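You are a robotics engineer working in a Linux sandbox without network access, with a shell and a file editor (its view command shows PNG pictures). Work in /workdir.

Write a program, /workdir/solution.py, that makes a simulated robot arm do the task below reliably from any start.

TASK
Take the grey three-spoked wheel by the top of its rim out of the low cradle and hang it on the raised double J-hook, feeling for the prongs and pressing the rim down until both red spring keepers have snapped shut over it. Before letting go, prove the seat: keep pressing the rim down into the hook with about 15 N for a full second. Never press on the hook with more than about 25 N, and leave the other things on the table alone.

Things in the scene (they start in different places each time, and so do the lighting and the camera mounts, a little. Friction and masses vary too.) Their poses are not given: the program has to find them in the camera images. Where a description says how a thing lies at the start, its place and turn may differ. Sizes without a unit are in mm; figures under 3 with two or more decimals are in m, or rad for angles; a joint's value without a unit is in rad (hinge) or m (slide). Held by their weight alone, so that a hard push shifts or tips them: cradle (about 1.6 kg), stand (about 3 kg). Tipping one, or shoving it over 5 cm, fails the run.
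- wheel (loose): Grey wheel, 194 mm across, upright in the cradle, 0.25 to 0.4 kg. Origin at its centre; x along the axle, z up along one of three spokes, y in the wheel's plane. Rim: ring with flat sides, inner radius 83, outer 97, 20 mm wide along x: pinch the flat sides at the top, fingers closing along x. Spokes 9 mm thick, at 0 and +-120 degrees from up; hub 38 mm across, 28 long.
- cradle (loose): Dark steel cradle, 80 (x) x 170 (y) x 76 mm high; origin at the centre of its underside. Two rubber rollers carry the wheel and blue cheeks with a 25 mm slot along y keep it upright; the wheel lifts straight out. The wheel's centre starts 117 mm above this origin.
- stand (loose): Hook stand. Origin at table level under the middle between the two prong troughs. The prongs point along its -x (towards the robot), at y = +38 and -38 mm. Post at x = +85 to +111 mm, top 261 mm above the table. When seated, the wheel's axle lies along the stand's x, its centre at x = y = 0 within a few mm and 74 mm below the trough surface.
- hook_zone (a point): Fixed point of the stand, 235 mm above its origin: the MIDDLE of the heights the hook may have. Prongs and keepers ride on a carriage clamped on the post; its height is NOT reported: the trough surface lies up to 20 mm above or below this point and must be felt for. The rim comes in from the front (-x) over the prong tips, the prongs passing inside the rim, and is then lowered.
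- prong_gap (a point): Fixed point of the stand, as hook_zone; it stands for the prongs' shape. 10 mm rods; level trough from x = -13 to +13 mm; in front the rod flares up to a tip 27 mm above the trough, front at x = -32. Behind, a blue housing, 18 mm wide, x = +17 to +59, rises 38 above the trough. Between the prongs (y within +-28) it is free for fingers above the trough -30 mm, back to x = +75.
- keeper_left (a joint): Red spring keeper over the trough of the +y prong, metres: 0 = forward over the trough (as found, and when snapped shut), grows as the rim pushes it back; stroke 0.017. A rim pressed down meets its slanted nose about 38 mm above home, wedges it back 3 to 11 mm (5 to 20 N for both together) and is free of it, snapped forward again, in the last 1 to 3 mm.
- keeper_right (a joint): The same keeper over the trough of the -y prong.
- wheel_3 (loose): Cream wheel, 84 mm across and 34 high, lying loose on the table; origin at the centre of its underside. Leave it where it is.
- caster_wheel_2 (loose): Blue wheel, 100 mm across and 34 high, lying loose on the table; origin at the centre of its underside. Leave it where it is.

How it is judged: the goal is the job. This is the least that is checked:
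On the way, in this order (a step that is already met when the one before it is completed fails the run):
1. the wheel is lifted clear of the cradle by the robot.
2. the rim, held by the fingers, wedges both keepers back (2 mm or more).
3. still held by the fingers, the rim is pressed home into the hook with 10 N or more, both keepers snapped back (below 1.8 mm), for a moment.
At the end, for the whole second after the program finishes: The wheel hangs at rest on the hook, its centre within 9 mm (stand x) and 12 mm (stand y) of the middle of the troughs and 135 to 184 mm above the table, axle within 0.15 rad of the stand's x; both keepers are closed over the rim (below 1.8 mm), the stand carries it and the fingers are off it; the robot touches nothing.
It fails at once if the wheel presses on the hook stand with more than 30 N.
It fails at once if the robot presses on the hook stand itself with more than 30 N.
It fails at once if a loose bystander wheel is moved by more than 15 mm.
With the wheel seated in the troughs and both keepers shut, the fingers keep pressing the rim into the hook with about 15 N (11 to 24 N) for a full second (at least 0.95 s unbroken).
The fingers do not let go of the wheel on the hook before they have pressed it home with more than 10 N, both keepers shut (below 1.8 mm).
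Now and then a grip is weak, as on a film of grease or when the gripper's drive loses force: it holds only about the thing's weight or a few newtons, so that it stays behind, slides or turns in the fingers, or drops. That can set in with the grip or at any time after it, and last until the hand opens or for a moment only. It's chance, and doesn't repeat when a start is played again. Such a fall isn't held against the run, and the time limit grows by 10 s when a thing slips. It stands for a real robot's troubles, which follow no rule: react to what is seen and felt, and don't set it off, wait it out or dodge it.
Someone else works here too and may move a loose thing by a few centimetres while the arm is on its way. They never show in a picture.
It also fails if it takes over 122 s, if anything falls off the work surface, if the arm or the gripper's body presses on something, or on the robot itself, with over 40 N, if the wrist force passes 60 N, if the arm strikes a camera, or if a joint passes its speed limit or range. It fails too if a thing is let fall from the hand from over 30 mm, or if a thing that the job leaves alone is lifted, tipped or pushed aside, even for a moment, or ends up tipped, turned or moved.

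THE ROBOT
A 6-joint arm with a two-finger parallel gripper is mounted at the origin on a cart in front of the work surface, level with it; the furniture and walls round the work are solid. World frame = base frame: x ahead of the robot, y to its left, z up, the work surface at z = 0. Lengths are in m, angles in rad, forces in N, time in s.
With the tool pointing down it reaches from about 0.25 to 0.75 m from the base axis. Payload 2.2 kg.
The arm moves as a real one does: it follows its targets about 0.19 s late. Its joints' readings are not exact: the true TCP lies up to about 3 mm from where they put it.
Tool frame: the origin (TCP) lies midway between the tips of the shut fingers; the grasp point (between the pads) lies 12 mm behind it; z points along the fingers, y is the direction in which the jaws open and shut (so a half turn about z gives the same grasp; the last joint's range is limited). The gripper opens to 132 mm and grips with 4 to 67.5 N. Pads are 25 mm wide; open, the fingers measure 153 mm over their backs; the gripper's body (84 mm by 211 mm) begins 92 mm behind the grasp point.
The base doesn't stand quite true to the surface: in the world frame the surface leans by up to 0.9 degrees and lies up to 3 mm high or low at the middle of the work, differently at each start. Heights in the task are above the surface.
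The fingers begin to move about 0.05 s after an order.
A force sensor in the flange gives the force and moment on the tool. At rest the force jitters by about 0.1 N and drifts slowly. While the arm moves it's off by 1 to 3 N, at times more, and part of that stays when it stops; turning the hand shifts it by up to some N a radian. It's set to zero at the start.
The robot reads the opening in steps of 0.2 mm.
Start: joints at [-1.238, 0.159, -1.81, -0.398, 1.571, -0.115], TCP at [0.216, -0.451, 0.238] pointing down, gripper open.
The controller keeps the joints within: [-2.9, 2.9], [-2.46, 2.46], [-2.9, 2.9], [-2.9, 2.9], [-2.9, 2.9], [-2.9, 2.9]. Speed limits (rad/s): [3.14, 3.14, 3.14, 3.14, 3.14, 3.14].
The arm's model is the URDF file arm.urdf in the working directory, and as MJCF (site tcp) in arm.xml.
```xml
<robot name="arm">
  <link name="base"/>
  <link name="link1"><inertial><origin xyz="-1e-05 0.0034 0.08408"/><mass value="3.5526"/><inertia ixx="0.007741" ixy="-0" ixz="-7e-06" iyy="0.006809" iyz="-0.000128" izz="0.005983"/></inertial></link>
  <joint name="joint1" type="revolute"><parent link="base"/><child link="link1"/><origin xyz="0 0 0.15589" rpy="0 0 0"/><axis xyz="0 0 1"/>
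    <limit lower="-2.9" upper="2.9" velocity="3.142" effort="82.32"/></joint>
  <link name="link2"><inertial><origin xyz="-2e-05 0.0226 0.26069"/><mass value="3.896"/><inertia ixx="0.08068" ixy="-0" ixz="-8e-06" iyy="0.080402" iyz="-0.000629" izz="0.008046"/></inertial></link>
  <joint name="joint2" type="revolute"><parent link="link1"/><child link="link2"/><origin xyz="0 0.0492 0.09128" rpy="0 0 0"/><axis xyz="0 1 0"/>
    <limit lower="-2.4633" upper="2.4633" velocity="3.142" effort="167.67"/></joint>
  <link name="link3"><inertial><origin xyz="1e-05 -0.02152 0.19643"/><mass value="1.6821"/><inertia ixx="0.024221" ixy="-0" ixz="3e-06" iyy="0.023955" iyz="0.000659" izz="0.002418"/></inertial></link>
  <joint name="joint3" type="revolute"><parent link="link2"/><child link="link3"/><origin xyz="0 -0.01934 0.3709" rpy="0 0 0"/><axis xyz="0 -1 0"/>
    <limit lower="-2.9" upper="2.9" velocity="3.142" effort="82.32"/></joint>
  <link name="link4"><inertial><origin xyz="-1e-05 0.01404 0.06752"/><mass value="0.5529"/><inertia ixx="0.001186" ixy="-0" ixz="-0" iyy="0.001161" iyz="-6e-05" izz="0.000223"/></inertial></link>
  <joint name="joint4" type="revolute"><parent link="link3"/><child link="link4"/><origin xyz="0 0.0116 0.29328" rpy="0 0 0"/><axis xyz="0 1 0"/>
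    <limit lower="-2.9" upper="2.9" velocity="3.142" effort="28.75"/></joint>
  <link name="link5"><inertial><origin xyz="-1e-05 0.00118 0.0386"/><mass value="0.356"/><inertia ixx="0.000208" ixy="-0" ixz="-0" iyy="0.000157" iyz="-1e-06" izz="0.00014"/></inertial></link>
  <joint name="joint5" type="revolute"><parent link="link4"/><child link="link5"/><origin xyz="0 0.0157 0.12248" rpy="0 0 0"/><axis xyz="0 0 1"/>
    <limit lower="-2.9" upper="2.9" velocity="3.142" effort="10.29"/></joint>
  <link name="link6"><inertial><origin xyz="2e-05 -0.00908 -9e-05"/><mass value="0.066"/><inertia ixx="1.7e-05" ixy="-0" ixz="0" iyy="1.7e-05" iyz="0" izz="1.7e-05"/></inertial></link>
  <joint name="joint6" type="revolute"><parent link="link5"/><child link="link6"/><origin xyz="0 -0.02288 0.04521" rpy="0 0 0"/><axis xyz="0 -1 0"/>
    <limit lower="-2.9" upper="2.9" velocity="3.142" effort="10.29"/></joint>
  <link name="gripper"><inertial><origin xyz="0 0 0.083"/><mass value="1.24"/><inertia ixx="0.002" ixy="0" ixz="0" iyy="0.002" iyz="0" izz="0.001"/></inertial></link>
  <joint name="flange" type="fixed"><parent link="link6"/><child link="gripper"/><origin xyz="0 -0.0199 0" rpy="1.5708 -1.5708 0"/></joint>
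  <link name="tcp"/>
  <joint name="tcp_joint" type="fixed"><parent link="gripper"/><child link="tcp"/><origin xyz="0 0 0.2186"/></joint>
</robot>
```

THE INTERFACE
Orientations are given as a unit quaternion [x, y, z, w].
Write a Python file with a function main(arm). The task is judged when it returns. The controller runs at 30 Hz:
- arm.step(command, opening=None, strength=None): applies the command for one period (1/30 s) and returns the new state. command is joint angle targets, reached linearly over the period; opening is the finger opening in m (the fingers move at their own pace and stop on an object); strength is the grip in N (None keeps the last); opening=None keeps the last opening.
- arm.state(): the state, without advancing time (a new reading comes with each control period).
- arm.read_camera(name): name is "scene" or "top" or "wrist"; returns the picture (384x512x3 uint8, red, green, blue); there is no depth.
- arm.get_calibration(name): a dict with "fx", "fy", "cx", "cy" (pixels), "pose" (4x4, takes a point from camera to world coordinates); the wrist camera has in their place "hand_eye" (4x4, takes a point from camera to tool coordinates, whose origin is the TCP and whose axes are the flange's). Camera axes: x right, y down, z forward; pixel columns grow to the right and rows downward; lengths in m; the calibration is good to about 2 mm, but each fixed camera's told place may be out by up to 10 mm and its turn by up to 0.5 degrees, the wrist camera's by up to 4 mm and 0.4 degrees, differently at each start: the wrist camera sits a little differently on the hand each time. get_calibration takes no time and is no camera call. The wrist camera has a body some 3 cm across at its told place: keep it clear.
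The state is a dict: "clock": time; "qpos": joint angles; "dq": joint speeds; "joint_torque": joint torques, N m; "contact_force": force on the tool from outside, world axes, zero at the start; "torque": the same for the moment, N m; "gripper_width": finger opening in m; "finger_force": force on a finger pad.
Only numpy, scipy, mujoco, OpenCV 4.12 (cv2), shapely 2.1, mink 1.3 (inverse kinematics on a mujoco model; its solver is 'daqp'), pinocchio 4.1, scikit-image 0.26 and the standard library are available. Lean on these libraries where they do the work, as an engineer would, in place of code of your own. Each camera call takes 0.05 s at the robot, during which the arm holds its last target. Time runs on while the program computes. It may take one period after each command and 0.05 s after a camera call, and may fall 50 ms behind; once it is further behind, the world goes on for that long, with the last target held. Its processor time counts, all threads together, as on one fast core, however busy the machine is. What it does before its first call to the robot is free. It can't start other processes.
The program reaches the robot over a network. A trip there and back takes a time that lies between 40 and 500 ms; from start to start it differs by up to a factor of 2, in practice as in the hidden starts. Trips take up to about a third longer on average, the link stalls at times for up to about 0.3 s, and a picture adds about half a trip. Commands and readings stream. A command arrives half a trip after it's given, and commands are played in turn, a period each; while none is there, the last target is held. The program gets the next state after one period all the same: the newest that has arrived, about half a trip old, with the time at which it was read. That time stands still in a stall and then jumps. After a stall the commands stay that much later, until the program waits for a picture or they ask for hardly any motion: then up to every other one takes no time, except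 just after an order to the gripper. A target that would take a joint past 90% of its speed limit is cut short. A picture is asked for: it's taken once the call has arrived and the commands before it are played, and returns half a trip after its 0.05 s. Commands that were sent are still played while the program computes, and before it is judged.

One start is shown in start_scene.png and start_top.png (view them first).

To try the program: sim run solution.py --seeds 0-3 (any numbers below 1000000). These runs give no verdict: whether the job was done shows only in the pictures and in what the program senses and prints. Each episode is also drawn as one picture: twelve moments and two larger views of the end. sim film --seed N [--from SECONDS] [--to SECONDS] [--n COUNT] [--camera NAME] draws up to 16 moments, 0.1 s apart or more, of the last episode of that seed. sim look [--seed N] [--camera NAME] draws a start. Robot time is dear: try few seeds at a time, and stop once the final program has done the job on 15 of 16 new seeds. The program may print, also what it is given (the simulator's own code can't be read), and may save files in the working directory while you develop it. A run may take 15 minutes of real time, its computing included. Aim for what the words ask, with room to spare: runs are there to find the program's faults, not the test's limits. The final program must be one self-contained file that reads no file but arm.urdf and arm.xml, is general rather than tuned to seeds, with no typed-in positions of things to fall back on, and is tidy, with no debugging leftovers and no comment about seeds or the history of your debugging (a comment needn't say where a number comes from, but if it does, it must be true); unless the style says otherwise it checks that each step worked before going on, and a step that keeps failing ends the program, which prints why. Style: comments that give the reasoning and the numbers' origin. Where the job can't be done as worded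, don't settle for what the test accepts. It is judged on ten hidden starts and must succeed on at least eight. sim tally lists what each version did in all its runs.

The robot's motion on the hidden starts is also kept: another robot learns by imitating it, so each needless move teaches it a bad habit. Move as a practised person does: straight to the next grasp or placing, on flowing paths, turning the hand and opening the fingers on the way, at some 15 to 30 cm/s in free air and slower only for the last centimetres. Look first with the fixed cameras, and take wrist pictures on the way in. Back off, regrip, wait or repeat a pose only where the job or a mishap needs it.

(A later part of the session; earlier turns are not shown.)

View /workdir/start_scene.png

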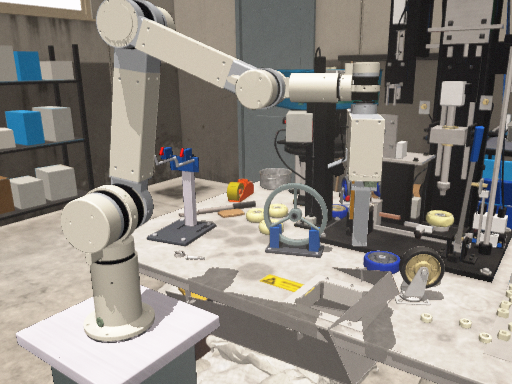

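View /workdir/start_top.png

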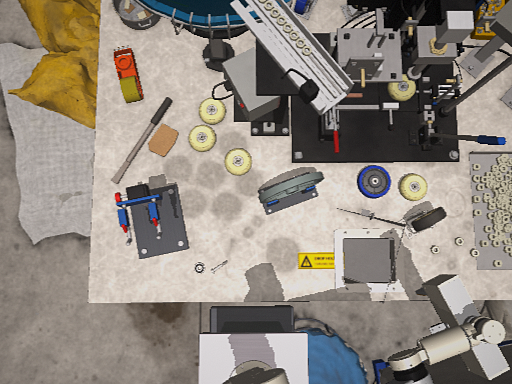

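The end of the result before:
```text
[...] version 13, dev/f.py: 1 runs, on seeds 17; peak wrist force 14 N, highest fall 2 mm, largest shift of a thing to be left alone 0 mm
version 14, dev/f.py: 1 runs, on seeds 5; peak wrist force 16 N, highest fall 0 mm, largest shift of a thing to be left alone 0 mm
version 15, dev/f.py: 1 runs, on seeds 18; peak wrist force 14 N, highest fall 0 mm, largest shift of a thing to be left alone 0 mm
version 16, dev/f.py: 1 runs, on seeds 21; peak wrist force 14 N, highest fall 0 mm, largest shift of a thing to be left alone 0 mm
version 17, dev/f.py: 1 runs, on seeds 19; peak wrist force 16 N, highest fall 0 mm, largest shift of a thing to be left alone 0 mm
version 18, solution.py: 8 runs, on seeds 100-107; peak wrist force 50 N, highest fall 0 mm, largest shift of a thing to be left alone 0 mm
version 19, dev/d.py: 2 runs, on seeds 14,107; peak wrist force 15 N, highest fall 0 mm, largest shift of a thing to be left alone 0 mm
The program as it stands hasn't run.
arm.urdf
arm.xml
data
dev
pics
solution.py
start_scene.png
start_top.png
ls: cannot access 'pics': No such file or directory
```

```bash
cd /workdir; sed -n 318,642p solution.py
```

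View /workdir/pics/p.png

```text
    poses = around((*guess[:2, 3], 0, yaw_of(guess)), steps, (15, 15, 0, 3))
    score = functools.partial(view.score, PLATE_CUES + CHEEK_TOP_CUES)
    best, best_merit = None, 0.0
    # Shadows can pass for the plate, so a few separate candidates are put to the outline test.
    for _ in range(5):
        pose, _ = search(score, poses, steps, keep=4)
        # The tilts allow for the surface's lean and for the wheel's play in the slot.
        T, share = fit(view, WHEEL_IN_CRADLE, frame(*pose), (0.006, 0.006, 0.007, 0.008, 0.015, 0.06),
                       (10, 8, 6, 4, 3, 2, 2))
        # The long sides match wherever the wheel is along them; the bolts and cheeks do not.
        merit = share + score(np.array([[*T[:3, 3], yaw_of(T)]]))[0]
        if share > 0.55 and merit > best_merit:
            best, best_merit = T, merit
        if share > 0.8:
            break
        poses = poses[np.linalg.norm(poses[:, :2] - pose[:2], axis=1) > 0.012]
    return best


def refine_hook(view, guess):
    """Pose of the hook, height included, within 6 cm of the guess, in a wrist picture; or None."""
    steps = (0.006, 0.006, 0.014, 0.1)
    poses = around((*guess[:2, 3], 0.235, yaw_of(guess)), steps, (10, 10, 1, 2))
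    pose, _ = search(lambda p: view.score(HOOK_CUES, p), poses, steps)
    best, best_share = None, 0.6
    # The cues fix the housings' place better than their turn, so a poor fit is tried at other turns.
    for yaw in (yaw_of(guess), pose[3], pose[3] - 0.15, pose[3] + 0.15):
        start = frame(*pose) @ frame(0.03, yaw=yaw - pose[3]) @ frame(-0.03)
        T, share = fit(view, KEEPERS + CARRIAGE, start, (0.01, 0.01, 0.02, 0.008, 0.008, 0.1),
                       (12, 9, 6, 4, 3, 2, 2))
        if share > best_share:
            best, best_share = T, share
        if share > 0.72:
            break
    return best


def confirm_hook(view, expected, model, slack):
    """The hook's pose if the model shows within about `slack` of where it is expected, else None."""
    T, share = fit(view, model, expected, (slack, slack, slack, 0.01, 0.01, 0.015), (12, 8, 6, 4, 2, 2))
    return T if share > 0.45 and np.linalg.norm((T - expected)[:2, 3]) < 2 * slack else None


def keeper_shut(view, hook, prong):
    """Whether the keeper's nose stands forward over the trough."""
    # Shut, its front shows at x = 1 to 3 mm; wedged behind the rim, at 7 mm or further back.
    line = view.project(apply(hook, grid(np.arange(-4, 5.5, 0.25), [prong], [22.6]) * MM))
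    return (view.lookup(view.relative("red"), line) > 0.3).any()


# ---------------------------------------------------------------- the arm

# The tool in a frame along whose x the fingers close, pointing down, camera on the -y side.
DOWN = np.array([[0, -1, 0, 0], [-1, 0, 0, 0], [0, 0, -1, 0], [0, 0, 0, 1.0]])
GRIP = 50.0  # N. Two pads carry a 20 N press by friction down to a coefficient of 0.2.


class Robot:
    """The arm with the hand pointing down. A pose is (x, y, z of the TCP, yaw, lean), as for frame()."""

    def __init__(self, arm):
        model = mujoco.MjModel.from_xml_path("arm.xml")
        self.solver, self.reader = mink.Configuration(model), mink.Configuration(model)
        self.task = mink.FrameTask("tcp", "site", position_cost=1.0, orientation_cost=0.3)
        self.limits = [mink.ConfigurationLimit(model)]
        self.arm = arm
        self.state = arm.state()
        self.solver.update(self.state["qpos"])
        self.trail = [self.pose()]  # Every pose ordered so far.
        self.pad_forces = collections.deque([0.0], maxlen=3)
        self.lens = arm.get_calibration("wrist")
        self.hand_eye = None

    @property
    def target(self):
        return self.trail[-1]

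    def tool(self):
        self.reader.update(self.state["qpos"])
        return self.reader.get_transform_frame_to_world("tcp", "site").as_matrix()

    def pose(self):
        return pose_of(self.tool() @ DOWN.T)

    def load(self):
        """Force and moment on the tool, along the axes of the pose."""
        turn = frame(yaw=self.target[3])[:3, :3]
        return np.r_[self.state["contact_force"] @ turn, self.state["torque"] @ turn]

    def holding(self):
        """Whether the opening is that of the 20 mm rim."""
        return abs(self.state["gripper_width"] - 0.020) < 0.003

    def firm(self):
        """Whether the rim is held with the force ordered; single low readings don't count."""
        return self.holding() and max(self.pad_forces) > 0.8 * GRIP

    def step(self, pose=None, opening=None):
        if pose is not None:
            self.trail.append(pose)
            self.task.set_target(mink.SE3.from_matrix(frame(*pose) @ DOWN))
            for _ in range(3):
                velocity = mink.solve_ik(self.solver, [self.task], DT, "daqp", 1e-9, limits=self.limits)
                self.solver.integrate_inplace(velocity, DT)
            if np.linalg.norm(self.task.compute_error(self.solver)[:3]) > 2 * MM:
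                raise Failed("a pose is out of the arm's reach")
        self.state = self.arm.step(self.solver.q, opening, GRIP)
        self.pad_forces.append(self.state["finger_force"])

    def hold(self, seconds, opening=None):
        for _ in range(round(seconds / DT)):
            self.step(opening=opening)

    def path(self, legs, blend):
        """Poses, one a period, along legs (pose, speed), with corners and ends eased over `blend` s."""
        poses, times = [self.target], [0.0]
        for pose, speed in legs:
            change = pose - poses[-1]
            # The hand turns at 1 rad/s at most, a third of the joints' limit.
            times.append(times[-1] + max(np.linalg.norm(change[:3]) / speed, abs(change[3]), 1e-3))
            poses.append(pose)
        window = np.hanning(round(blend / DT) + 2)[1:-1]
        at = np.arange(2 - len(window), times[-1] / DT + len(window)) * DT
        return np.column_stack([np.convolve(np.interp(at, times, column), window / window.sum(), "valid")
                                for column in np.transpose(poses)])

    def move(self, legs, blend=0.5, opening=None, stop=lambda: False):
        """Follows the legs. Returns False if it broke off because stop() came true."""
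        for pose in self.path(legs, blend):
            self.step(pose, opening)
            if stop():
                return False
        return True

    def brake(self):
        """Eases out of a move that was broken off."""
        stride = self.trail[-1] - self.trail[-2]
        for share in (0.8, 0.6, 0.4, 0.2):
            self.step(self.target + share * stride)

    def grip(self):
        """Shuts the fingers; returns whether they have a firm hold of the rim."""
        # No reading can tell of the order before a trip over the network has passed.
        self.hold(0.4, opening=0.0)
        start = self.state["clock"]
        while not self.firm() and self.state["clock"] < start + 1.0:
            self.step()
        return self.firm()

    def fixed_view(self, name):
        calibration = self.arm.get_calibration(name)
        return View(self.arm.read_camera(name), calibration, calibration["pose"])

    def wrist_view(self, settle=0.33):
        """A wrist picture, once the lagging arm has come to rest, with the hand's own parts marked."""
        self.hold(settle)
        image = self.arm.read_camera("wrist")
        self.state = self.arm.state()
        opening, tool = self.state["gripper_width"], self.tool()
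        if self.hand_eye is None:
            self.hand_eye = self.locate_camera(image, opening)
        view = View(image, self.lens, tool @ self.hand_eye)
        view.hide(apply(tool, box((-26, 26), (-106, 106), (-150, -118))))  # The body.
        view.hide(apply(tool, box((-26, 26), (-45, 45), (-150, -110))))  # The fingers' slides.
        half = opening / 2 / MM
        for s in (-1, 1):
            view.hide(apply(tool, np.vstack([box((-13, 13), (s * half, s * (half + 11)), (0,)),
                                             box((-13, 13), (s * half, s * (half + 19)), (-104,))])))
        return view

    def locate_camera(self, image, opening):
        """The told mount may be 4 mm out, more than the trough's play; the open pads show the true one."""
        view = View(image, self.lens, self.lens["hand_eye"])
        view.hidden[295:] = 1  # Below this row the gripper's body may begin.
        shift, share = fit(view, pads(opening), np.eye(4), [0.003] * 3 + [0.004] * 3, (12, 8, 4, 2, 2))
        if share < 0.5:
            raise Failed("the wrist camera does not show the finger pads")
        return np.linalg.inv(shift) @ self.lens["hand_eye"]

    def wheel_in_hand(self, view, expected):
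        """The wheel's centre from the TCP, along the axes of the pose; `expected` if it can't be made out."""
        hand, hidden = self.tool() @ DOWN.T, view.hidden
        rows = np.indices(hidden.shape)[0]
        # How far it has slid shows in how wide the rim looks against the pads (which give a
        # little, so that what is seen of it is as wide as the opening) ...
        view.hidden = (rows < 215) | (rows > 280)
        T, share = fit(view, [(rim(self.state["gripper_width"] / 2 / MM), "not orange")], hand @ frame(*expected),
                       (0.0005, 0.001, 0.03, 1e-4, 0.001, 0.001))
        start = T if share > 0.3 else hand @ frame(*expected)
        # ... and how far it has swung in where the rim ends, near the top of the picture.
        view.hidden = rows > 140
        T, share = fit(view, [(rim(10), "edge")], start, (0.0005, 0.02, 1e-4, 1e-4, 0.001, 0.01),
                       (24, 12, 6, 4, 2, 2))
        view.hidden = hidden
        return apply(np.linalg.inv(hand), (T if share > 0.35 else start)[:3, 3]) * (0, 1, 1)


# ---------------------------------------------------------------- the job

FREE = 0.28  # m/s in free air.
# Height of the TCP above the wheel's centre. At 70 mm the rim (83 to 97 mm) lies just behind
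# the grasp point, and can slide 27 mm before it is lost.
PINCH = 0.070

# The feeder track, part of the fixed machine behind the work, overhangs the far places of the
# cradle. It begins at x = 0.68 (triangulated), and the gripper's body meets its underside with
# the TCP at z = 0.231 (felt). Beyond OVERHANG the hand stays low, which takes a deeper pinch.
OVERHANG = 0.66
LOW_PINCH = 0.048
# Left of the track, the feeder's control box and its shelf begin at x = 0.707, from z = 0.3 up
# (triangulated). There the hand gains room by leaning back, and the wheel with it: 5 mm of play
# over the 45 mm of rim between the cheeks allow 0.11 rad, about a point 54 mm above the table.
BOX_X, BOX_Y, BOX_Z = 0.707, -0.06, 0.3
MAX_LEAN, PIVOT = 0.1, 0.054

# Force between rim and hook: the fingers' 15 N plus the wheel's 2.5 to 4 N, to the middle of
# the 11 to 24 N allowed. SHOVE is for the stiffest keepers (20 N) and stays under 25 N.
PRESS, SHOVE = 17.5, 22.0
# On the hook the arm yields at 4 to 5 N/mm, and a network trip takes 0.2 to 0.35 s (both
# measured); the arm's own 0.19 s adds to that. Stiffness and lag are taken a little high, so
# that the force is approached from below.
STIFFNESS, LAG = 5.5 / MM, 0.6


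def beside(T, x=0.0, y=0.0, z=0.0):
    """The upright pose at an offset from T, along its axes as they lie when it stands level."""
    return pose_of(frame(*T[:3, 3], yaw_of(T)) @ frame(x, y, z))


def along(T, x=0.0, y=0.0, z=0.0):
    """The pose at an offset from T along its own axes, leaning as T does."""
    return pose_of(T @ frame(x, y, z))


def up(height):
    return np.array([0, 0, height, 0, 0])


def arrive(start, goal):
    """Legs straight to a place for a picture: the slower last 2 cm let the arm settle sooner."""
    away = start - goal
    return [(goal + away * 0.02 / max(np.linalg.norm(away[:3]), 0.02), FREE), (goal, 0.12)]


def overreach(cradle):
    """How far back along the axle the hand must be for its 211 x 84 mm body to clear the overhang."""
    cos, sin = np.cos(yaw_of(cradle)), abs(np.sin(yaw_of(cradle)))
    return max(0.0, (cradle[0, 3] + 0.1055 * cos + 0.042 * sin - OVERHANG) / cos)


def lean_for(cradle):
    """How far the hand must lean back for its body, 60 mm thick at the ends, to clear the control box."""
    ends = apply(frame(*beside(cradle)), [(0.1055, -0.03, 0), (0.1055, 0.03, 0)])
    if ends[:, 1].max() < BOX_Y:
        return 0.0
    excess, lever = ends[:, 0].max() - BOX_X, BOX_Z - PIVOT
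    if excess > MAX_LEAN * lever:
        raise Failed("the wheel stands too close to the machine for the hand to fit")
    return np.clip((excess + 0.01) / lever, 0, MAX_LEAN)  # 10 mm to spare where that can be had.


class Job:
    """The steps of the job, and what is known so far about the things."""

    def __init__(self, robot):
        self.robot = robot
        top, scene = robot.fixed_view("top"), robot.fixed_view("scene")
        self.hook, self.cradle = find_hook(top), find_cradle(top, scene)
        self.grasp = None  # The hand's frame when it shut on the wheel.
        self.gripped = self.wheel = None  # The wheel's centre from the TCP: as planned, and as last seen.
        self.way = []  # The poses from the grasp to the front of the hook.
        self.zero = None  # The sensor's reading with the wheel hanging free in the hand.

    def run(self):
        for _ in range(4):
            try:
                self.pick()
                self.hang(self.carry())
                self.let_go()
                return
            except Slipped:
                print("The grip gave way; taking the wheel anew.")
                self.release_in_cradle()
        raise Failed("the fingers keep losing the wheel")

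    # ------------------------------------------------------------ from the cradle

    def pick(self):
        """Looks at the wheel from just above it, then pinches the top of its rim."""
        robot, back = self.robot, overreach(self.cradle)
        opening = min(0.07 + 2 * back, 0.132)
        robot.move(arrive(robot.target, beside(self.cradle, -back, 0, 0.25)), opening=opening)
        found = refine_cradle(robot.wrist_view(), self.cradle)
        if found is None:
            robot.move([(robot.target + up(0.04), 0.15)])  # From higher up the fingers hide less.
            found = refine_cradle(robot.wrist_view(), self.cradle)
        if found is None:
            raise Failed("the wheel is not to be seen in the cradle")

        self.cradle, back, lean = found, overreach(found), lean_for(found)
        self.gripped = self.wheel = np.array([0, 0, -LOW_PINCH if back else -PINCH])
        top = frame(*apply(found, (0, 0, 0.214)), yaw_of(found))
        leaning_top = top @ frame(z=PIVOT - 0.214, lean=lean) @ frame(z=0.214 - PIVOT)
        legs = [(beside(top, z=0.015), 0.15)]
        if back:
            # Down in front of the overhang, then in under it with the far finger past the rim.
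            aside = min(back, opening / 2 - 0.022)
            legs = [(beside(top, -back, 0, 0.008), 0.1), (pose_of(top @ frame(-aside, 0, 0.007, 0, lean)), 0.08),
                    (along(leaning_top, z=-0.01), 0.1)]
        grasp = along(leaning_top, z=-0.097 - self.gripped[2])
        for pose in robot.path(legs + [(grasp, 0.1)], blend=0.35):
            # Wide-open fingers narrow as the hand comes over the rim, to keep off the machine behind.
            robot.step(pose, min(opening, 0.07 + 2 * np.linalg.norm(robot.pose()[:2] - top[:2, 3])))
        self.grasp, self.way = frame(*grasp), []
        if not robot.grip():
            raise Slipped

    def route(self):
        """What is left of the way out of the cradle and round to the front of the hook."""
        grasp, back, here = self.grasp, overreach(self.cradle), self.robot.target
        if back:
            # The rim clears the cheeks after 45 mm. The slow end keeps the turn backwards tight.
            legs = [(along(grasp, z=0.047), 0.1), (along(grasp, z=0.055), 0.04),
                    (along(grasp, -0.008, 0, 0.056), 0.06), (beside(grasp, -back - 0.02, 0, 0.056), 0.18)]
        else:
```

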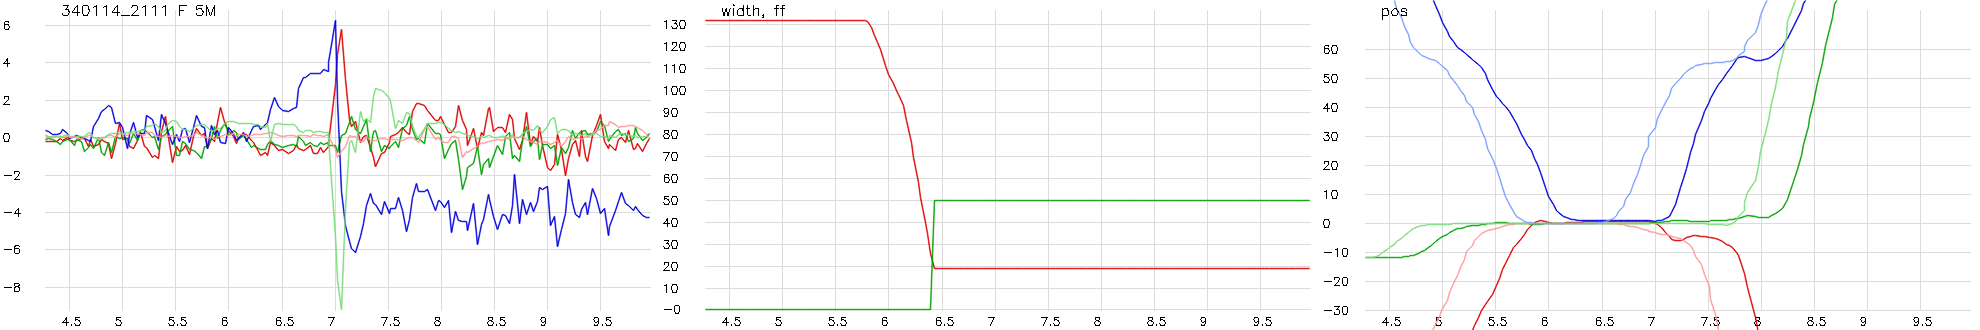

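```bash
cd /workdir; awk '{ if (length>120) print FILENAME": "FNR": "length }' solution.py; python3 -m pyflakes solution.py 2>&1 | head; sim run solution.py --seeds 200-203
```

```text
seed 200: ran (22.45 s, 0.37 s of it while the program computed)
  peaks (forces smoothed over 0.04 s; joint_speed as a share of its limit): {'wrist_N': 16.98, 'joint_speed': 0.33}
  printed:
    Done: the wheel hangs on the hook with both keepers shut.
seed 201: ran (22.07 s, 0.42 s of it while the program computed)
  peaks (forces smoothed over 0.04 s; joint_speed as a share of its limit): {'wrist_N': 14.8, 'joint_speed': 0.26}
  printed:
    Done: the wheel hangs on the hook with both keepers shut.
seed 202: ran (21.82 s, 0.37 s of it while the program computed)
  peaks (forces smoothed over 0.04 s; joint_speed as a share of its limit): {'wrist_N': 14.26, 'joint_speed': 0.37}
  printed:
    Done: the wheel hangs on the hook with both keepers shut.
seed 203: ran (35.39 s, 0.63 s of it while the program computed)
  peaks (forces smoothed over 0.04 s; joint_speed as a share of its limit): {'wrist_N': 12.25, 'joint_speed': 0.32}
  printed:
    Done: the wheel hangs on the hook with both keepers shut.
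seed 200 drawn, picture: /workdir/pics/film_69_200.png
seed 201 drawn, picture: /workdir/pics/film_69_201.png
seed 202 drawn, picture: /workdir/pics/film_69_202.png
seed 203 drawn, picture: /workdir/pics/film_69_203.png
4 run
```

View /workdir/pics/film_69_203.png

```bash
cd /workdir; cat dev/wrap.py; cat dev/pl.py
```

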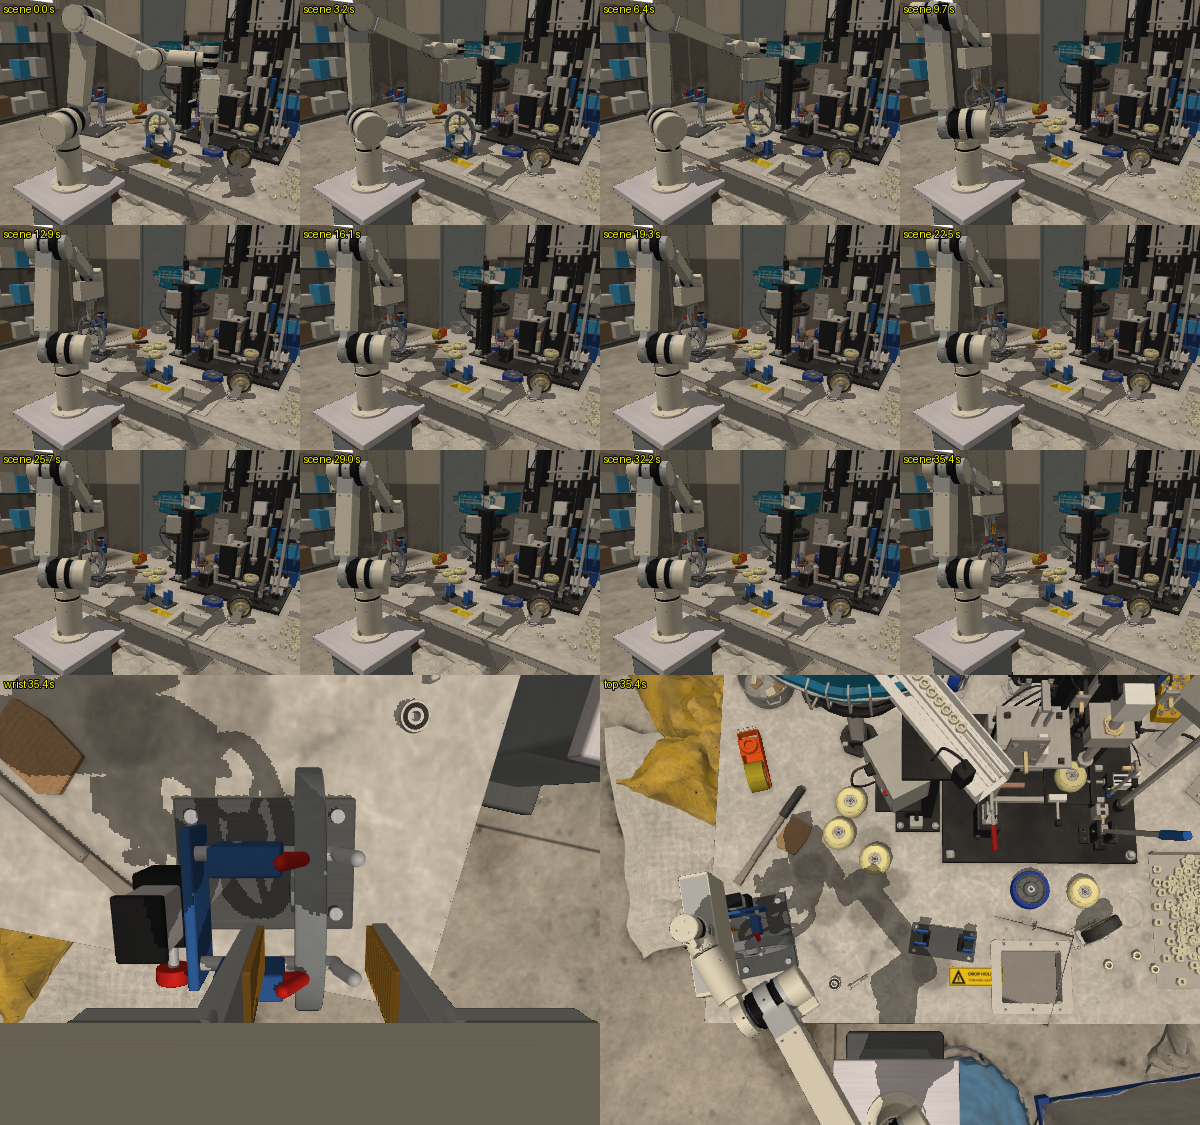

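```text

import pickle as _pk
MARK={}
_main=main
class _Spy:
    def __init__(s,a): s.a=a;s.log=[];s.pics=[];s.ev=[]
    def step(s,q,opening=None,strength=None):
        if 'FAULT' in globals(): q,opening,strength=FAULT(s,q,opening,strength)
        st=s.a.step(q,opening,strength);s.log.append((np.array(q),opening,st));return st
    def state(s): return s.a.state()
    def get_calibration(s,n): return s.a.get_calibration(n)
    def read_camera(s,n):
        im=s.a.read_camera(n);s.pics.append((n,im,s.a.state(),s.a.get_calibration(n)));return im
def main(arm):
    s=_Spy(arm)
    try: _main(s)
    finally:
        import time
        k=f"{int(s.pics[0][3]['pose'][0,3]*1e6)}_{int(s.log[-1][2]['clock']*100) if s.log else 0}"
        ff=[(l[2]['clock'],l[2]['finger_force']) for l in s.log if abs(l[2]['gripper_width']-.02)<.001 and l[2]['finger_force']<40]
        print('log',k,'low-ff samples',len(ff),ff[:1]);_pk.dump((s.log,s.pics,MARK),open(f'/workdir/data/run_{k}.pkl','wb'))

def _spy(name,fmt,obj=None):
    f=getattr(obj,name) if obj else globals()[name]
    def g(*a,**k):
        r=f(*a,**k);print(' ',name,fmt(r,*a,**k));return r
    setattr(obj,name,g) if obj else globals().__setitem__(name,g)
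_mm=lambda v:(np.asarray(v)*1e3).round(1).tolist()
_fit=fit;_SH=[]
def fit(*a,**k):
    r=_fit(*a,**k);_SH.append(round(float(r[1]),2));return r
def _sh():
    x=list(_SH);_SH.clear();return x
_sf=lambda r,v,g:(None if r is None else (_mm(r[:3,3]),round(float(yaw_of(r)),2),'shift',_mm((r-g)[:3,3]),round(float(yaw_of(r)-yaw_of(g)),2)),_sh())
_spy('refine_cradle',_sf);_spy('refine_hook',_sf)
_spy('wheel_in_hand',lambda r,*a:(_mm(r),_sh()),Robot)

_spy('keeper_shut',lambda r,*a:(bool(r),_sh()))
_spy('confirm_hook',lambda r,v,e,*a:(None if r is None else _mm((np.linalg.inv(e)@r)[:3,3]),_sh()))
def _bi(r,j):
    MARK.update(home=beside(j.home()),zero=j.zero,t0=j.robot.state['clock']-3);return r
_spy('thread',_bi,Job)
_spy('press',lambda r,j,*a,**k:(r,round(j.robot.state['clock'],1),_mm((j.robot.pose()-MARK['home'])[:3]),(j.robot.load()-j.zero).round(1).tolist()),Job)
from load import *
import sys
from survey import fk
out=[]
for k in sys.argv[1:]:
    log,pics,M=pickle.load(open(f'/workdir/data/run_{k}.pkl','rb'))
    t=np.array([l[2]['clock'] for l in log]);home=M['home'];c,s=np.cos(home[3]),np.sin(home[3]);R=np.array([[c,-s,0],[s,c,0],[0,0,1]])
    F=np.array([np.r_[l[2]['contact_force']@R,l[2]['torque']@R] for l in log])-M['zero']
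    m=1e3*(np.array([fk(l[2]['qpos'])[:3,3] for l in log])-home[:3])@R;cm=1e3*(np.array([fk(l[0])[:3,3] for l in log])-home[:3])@R
    a=t>M['t0'];b=a&(m[:,2]<50)&(np.arange(len(t))<=np.argmax(F[:,2]*a))
    G=np.c_[F[:,:3],F[:,3:5]*5]
    out+=[plot(t[a],G[a],k+' F, 5Mx(pink), 5My',W=660,H=330),plot(m[b,2],G[b],'vs h',W=660,H=330),plot(t[a],np.c_[m,cm][a],'pos',(-8,10),W=660,H=330)]
save('p',tile(out,3))
```

```bash
cd /workdir; cat solution.py dev/wrap.py > dev/d.py; sim run dev/d.py --seeds 203 | tee /tmp/o.txt; k=$(grep -oP 'log \K\S+' /tmp/o.txt); cd dev; python3 pl.py $k
```

View /workdir/pics/p.png

```text
seed 203: ran (23.37 s, 0.55 s of it while the program computed)
  peaks (forces smoothed over 0.04 s; joint_speed as a share of its limit): {'wrist_N': 12.69, 'joint_speed': 0.32}
  printed:
      refine_cradle (([448.2, -120.6, -2.5], -0.16, 'shift', [0.2, -14.0, -2.5], -0.06), [1.0, 0.87])
      wheel_in_hand ([0.0, -1.1, -70.1], [0.98, 1.0])
      refine_hook (([419.1, 339.1, 215.5], 0.2, 'shift', [7.1, -12.9, -19.5], 0.02), [0.9])
      wheel_in_hand ([0.0, -1.0, -70.0], [0.98, 1.0])
      confirm_hook ([1.1, -0.9, -0.9], [0.96])
      thread free
      press (True, 18.3, [2.4, 1.0, -0.7], [-3.1, -0.6, 16.4, -0.3, 0.8, -0.0])
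      confirm_hook ([-1.5, -0.5, 0.9], [0.89])
      keeper_shut (True, [])
      press (True, 19.8, [2.4, 1.0, -0.7], [-2.6, -0.5, 16.6, -0.3, 0.8, -0.0])
      confirm_hook ([0.7, -0.6, 0.1], [0.92])
      keeper_shut (True, [0.74])
      keeper_shut (True, [])
    Done: the wheel hangs on the hook with both keepers shut.
    log 321203_2153 low-ff samples 1 [(4.9917, 0.0)]
seed 203 drawn, picture: /workdir/pics/film_70_203.png
1 run
```

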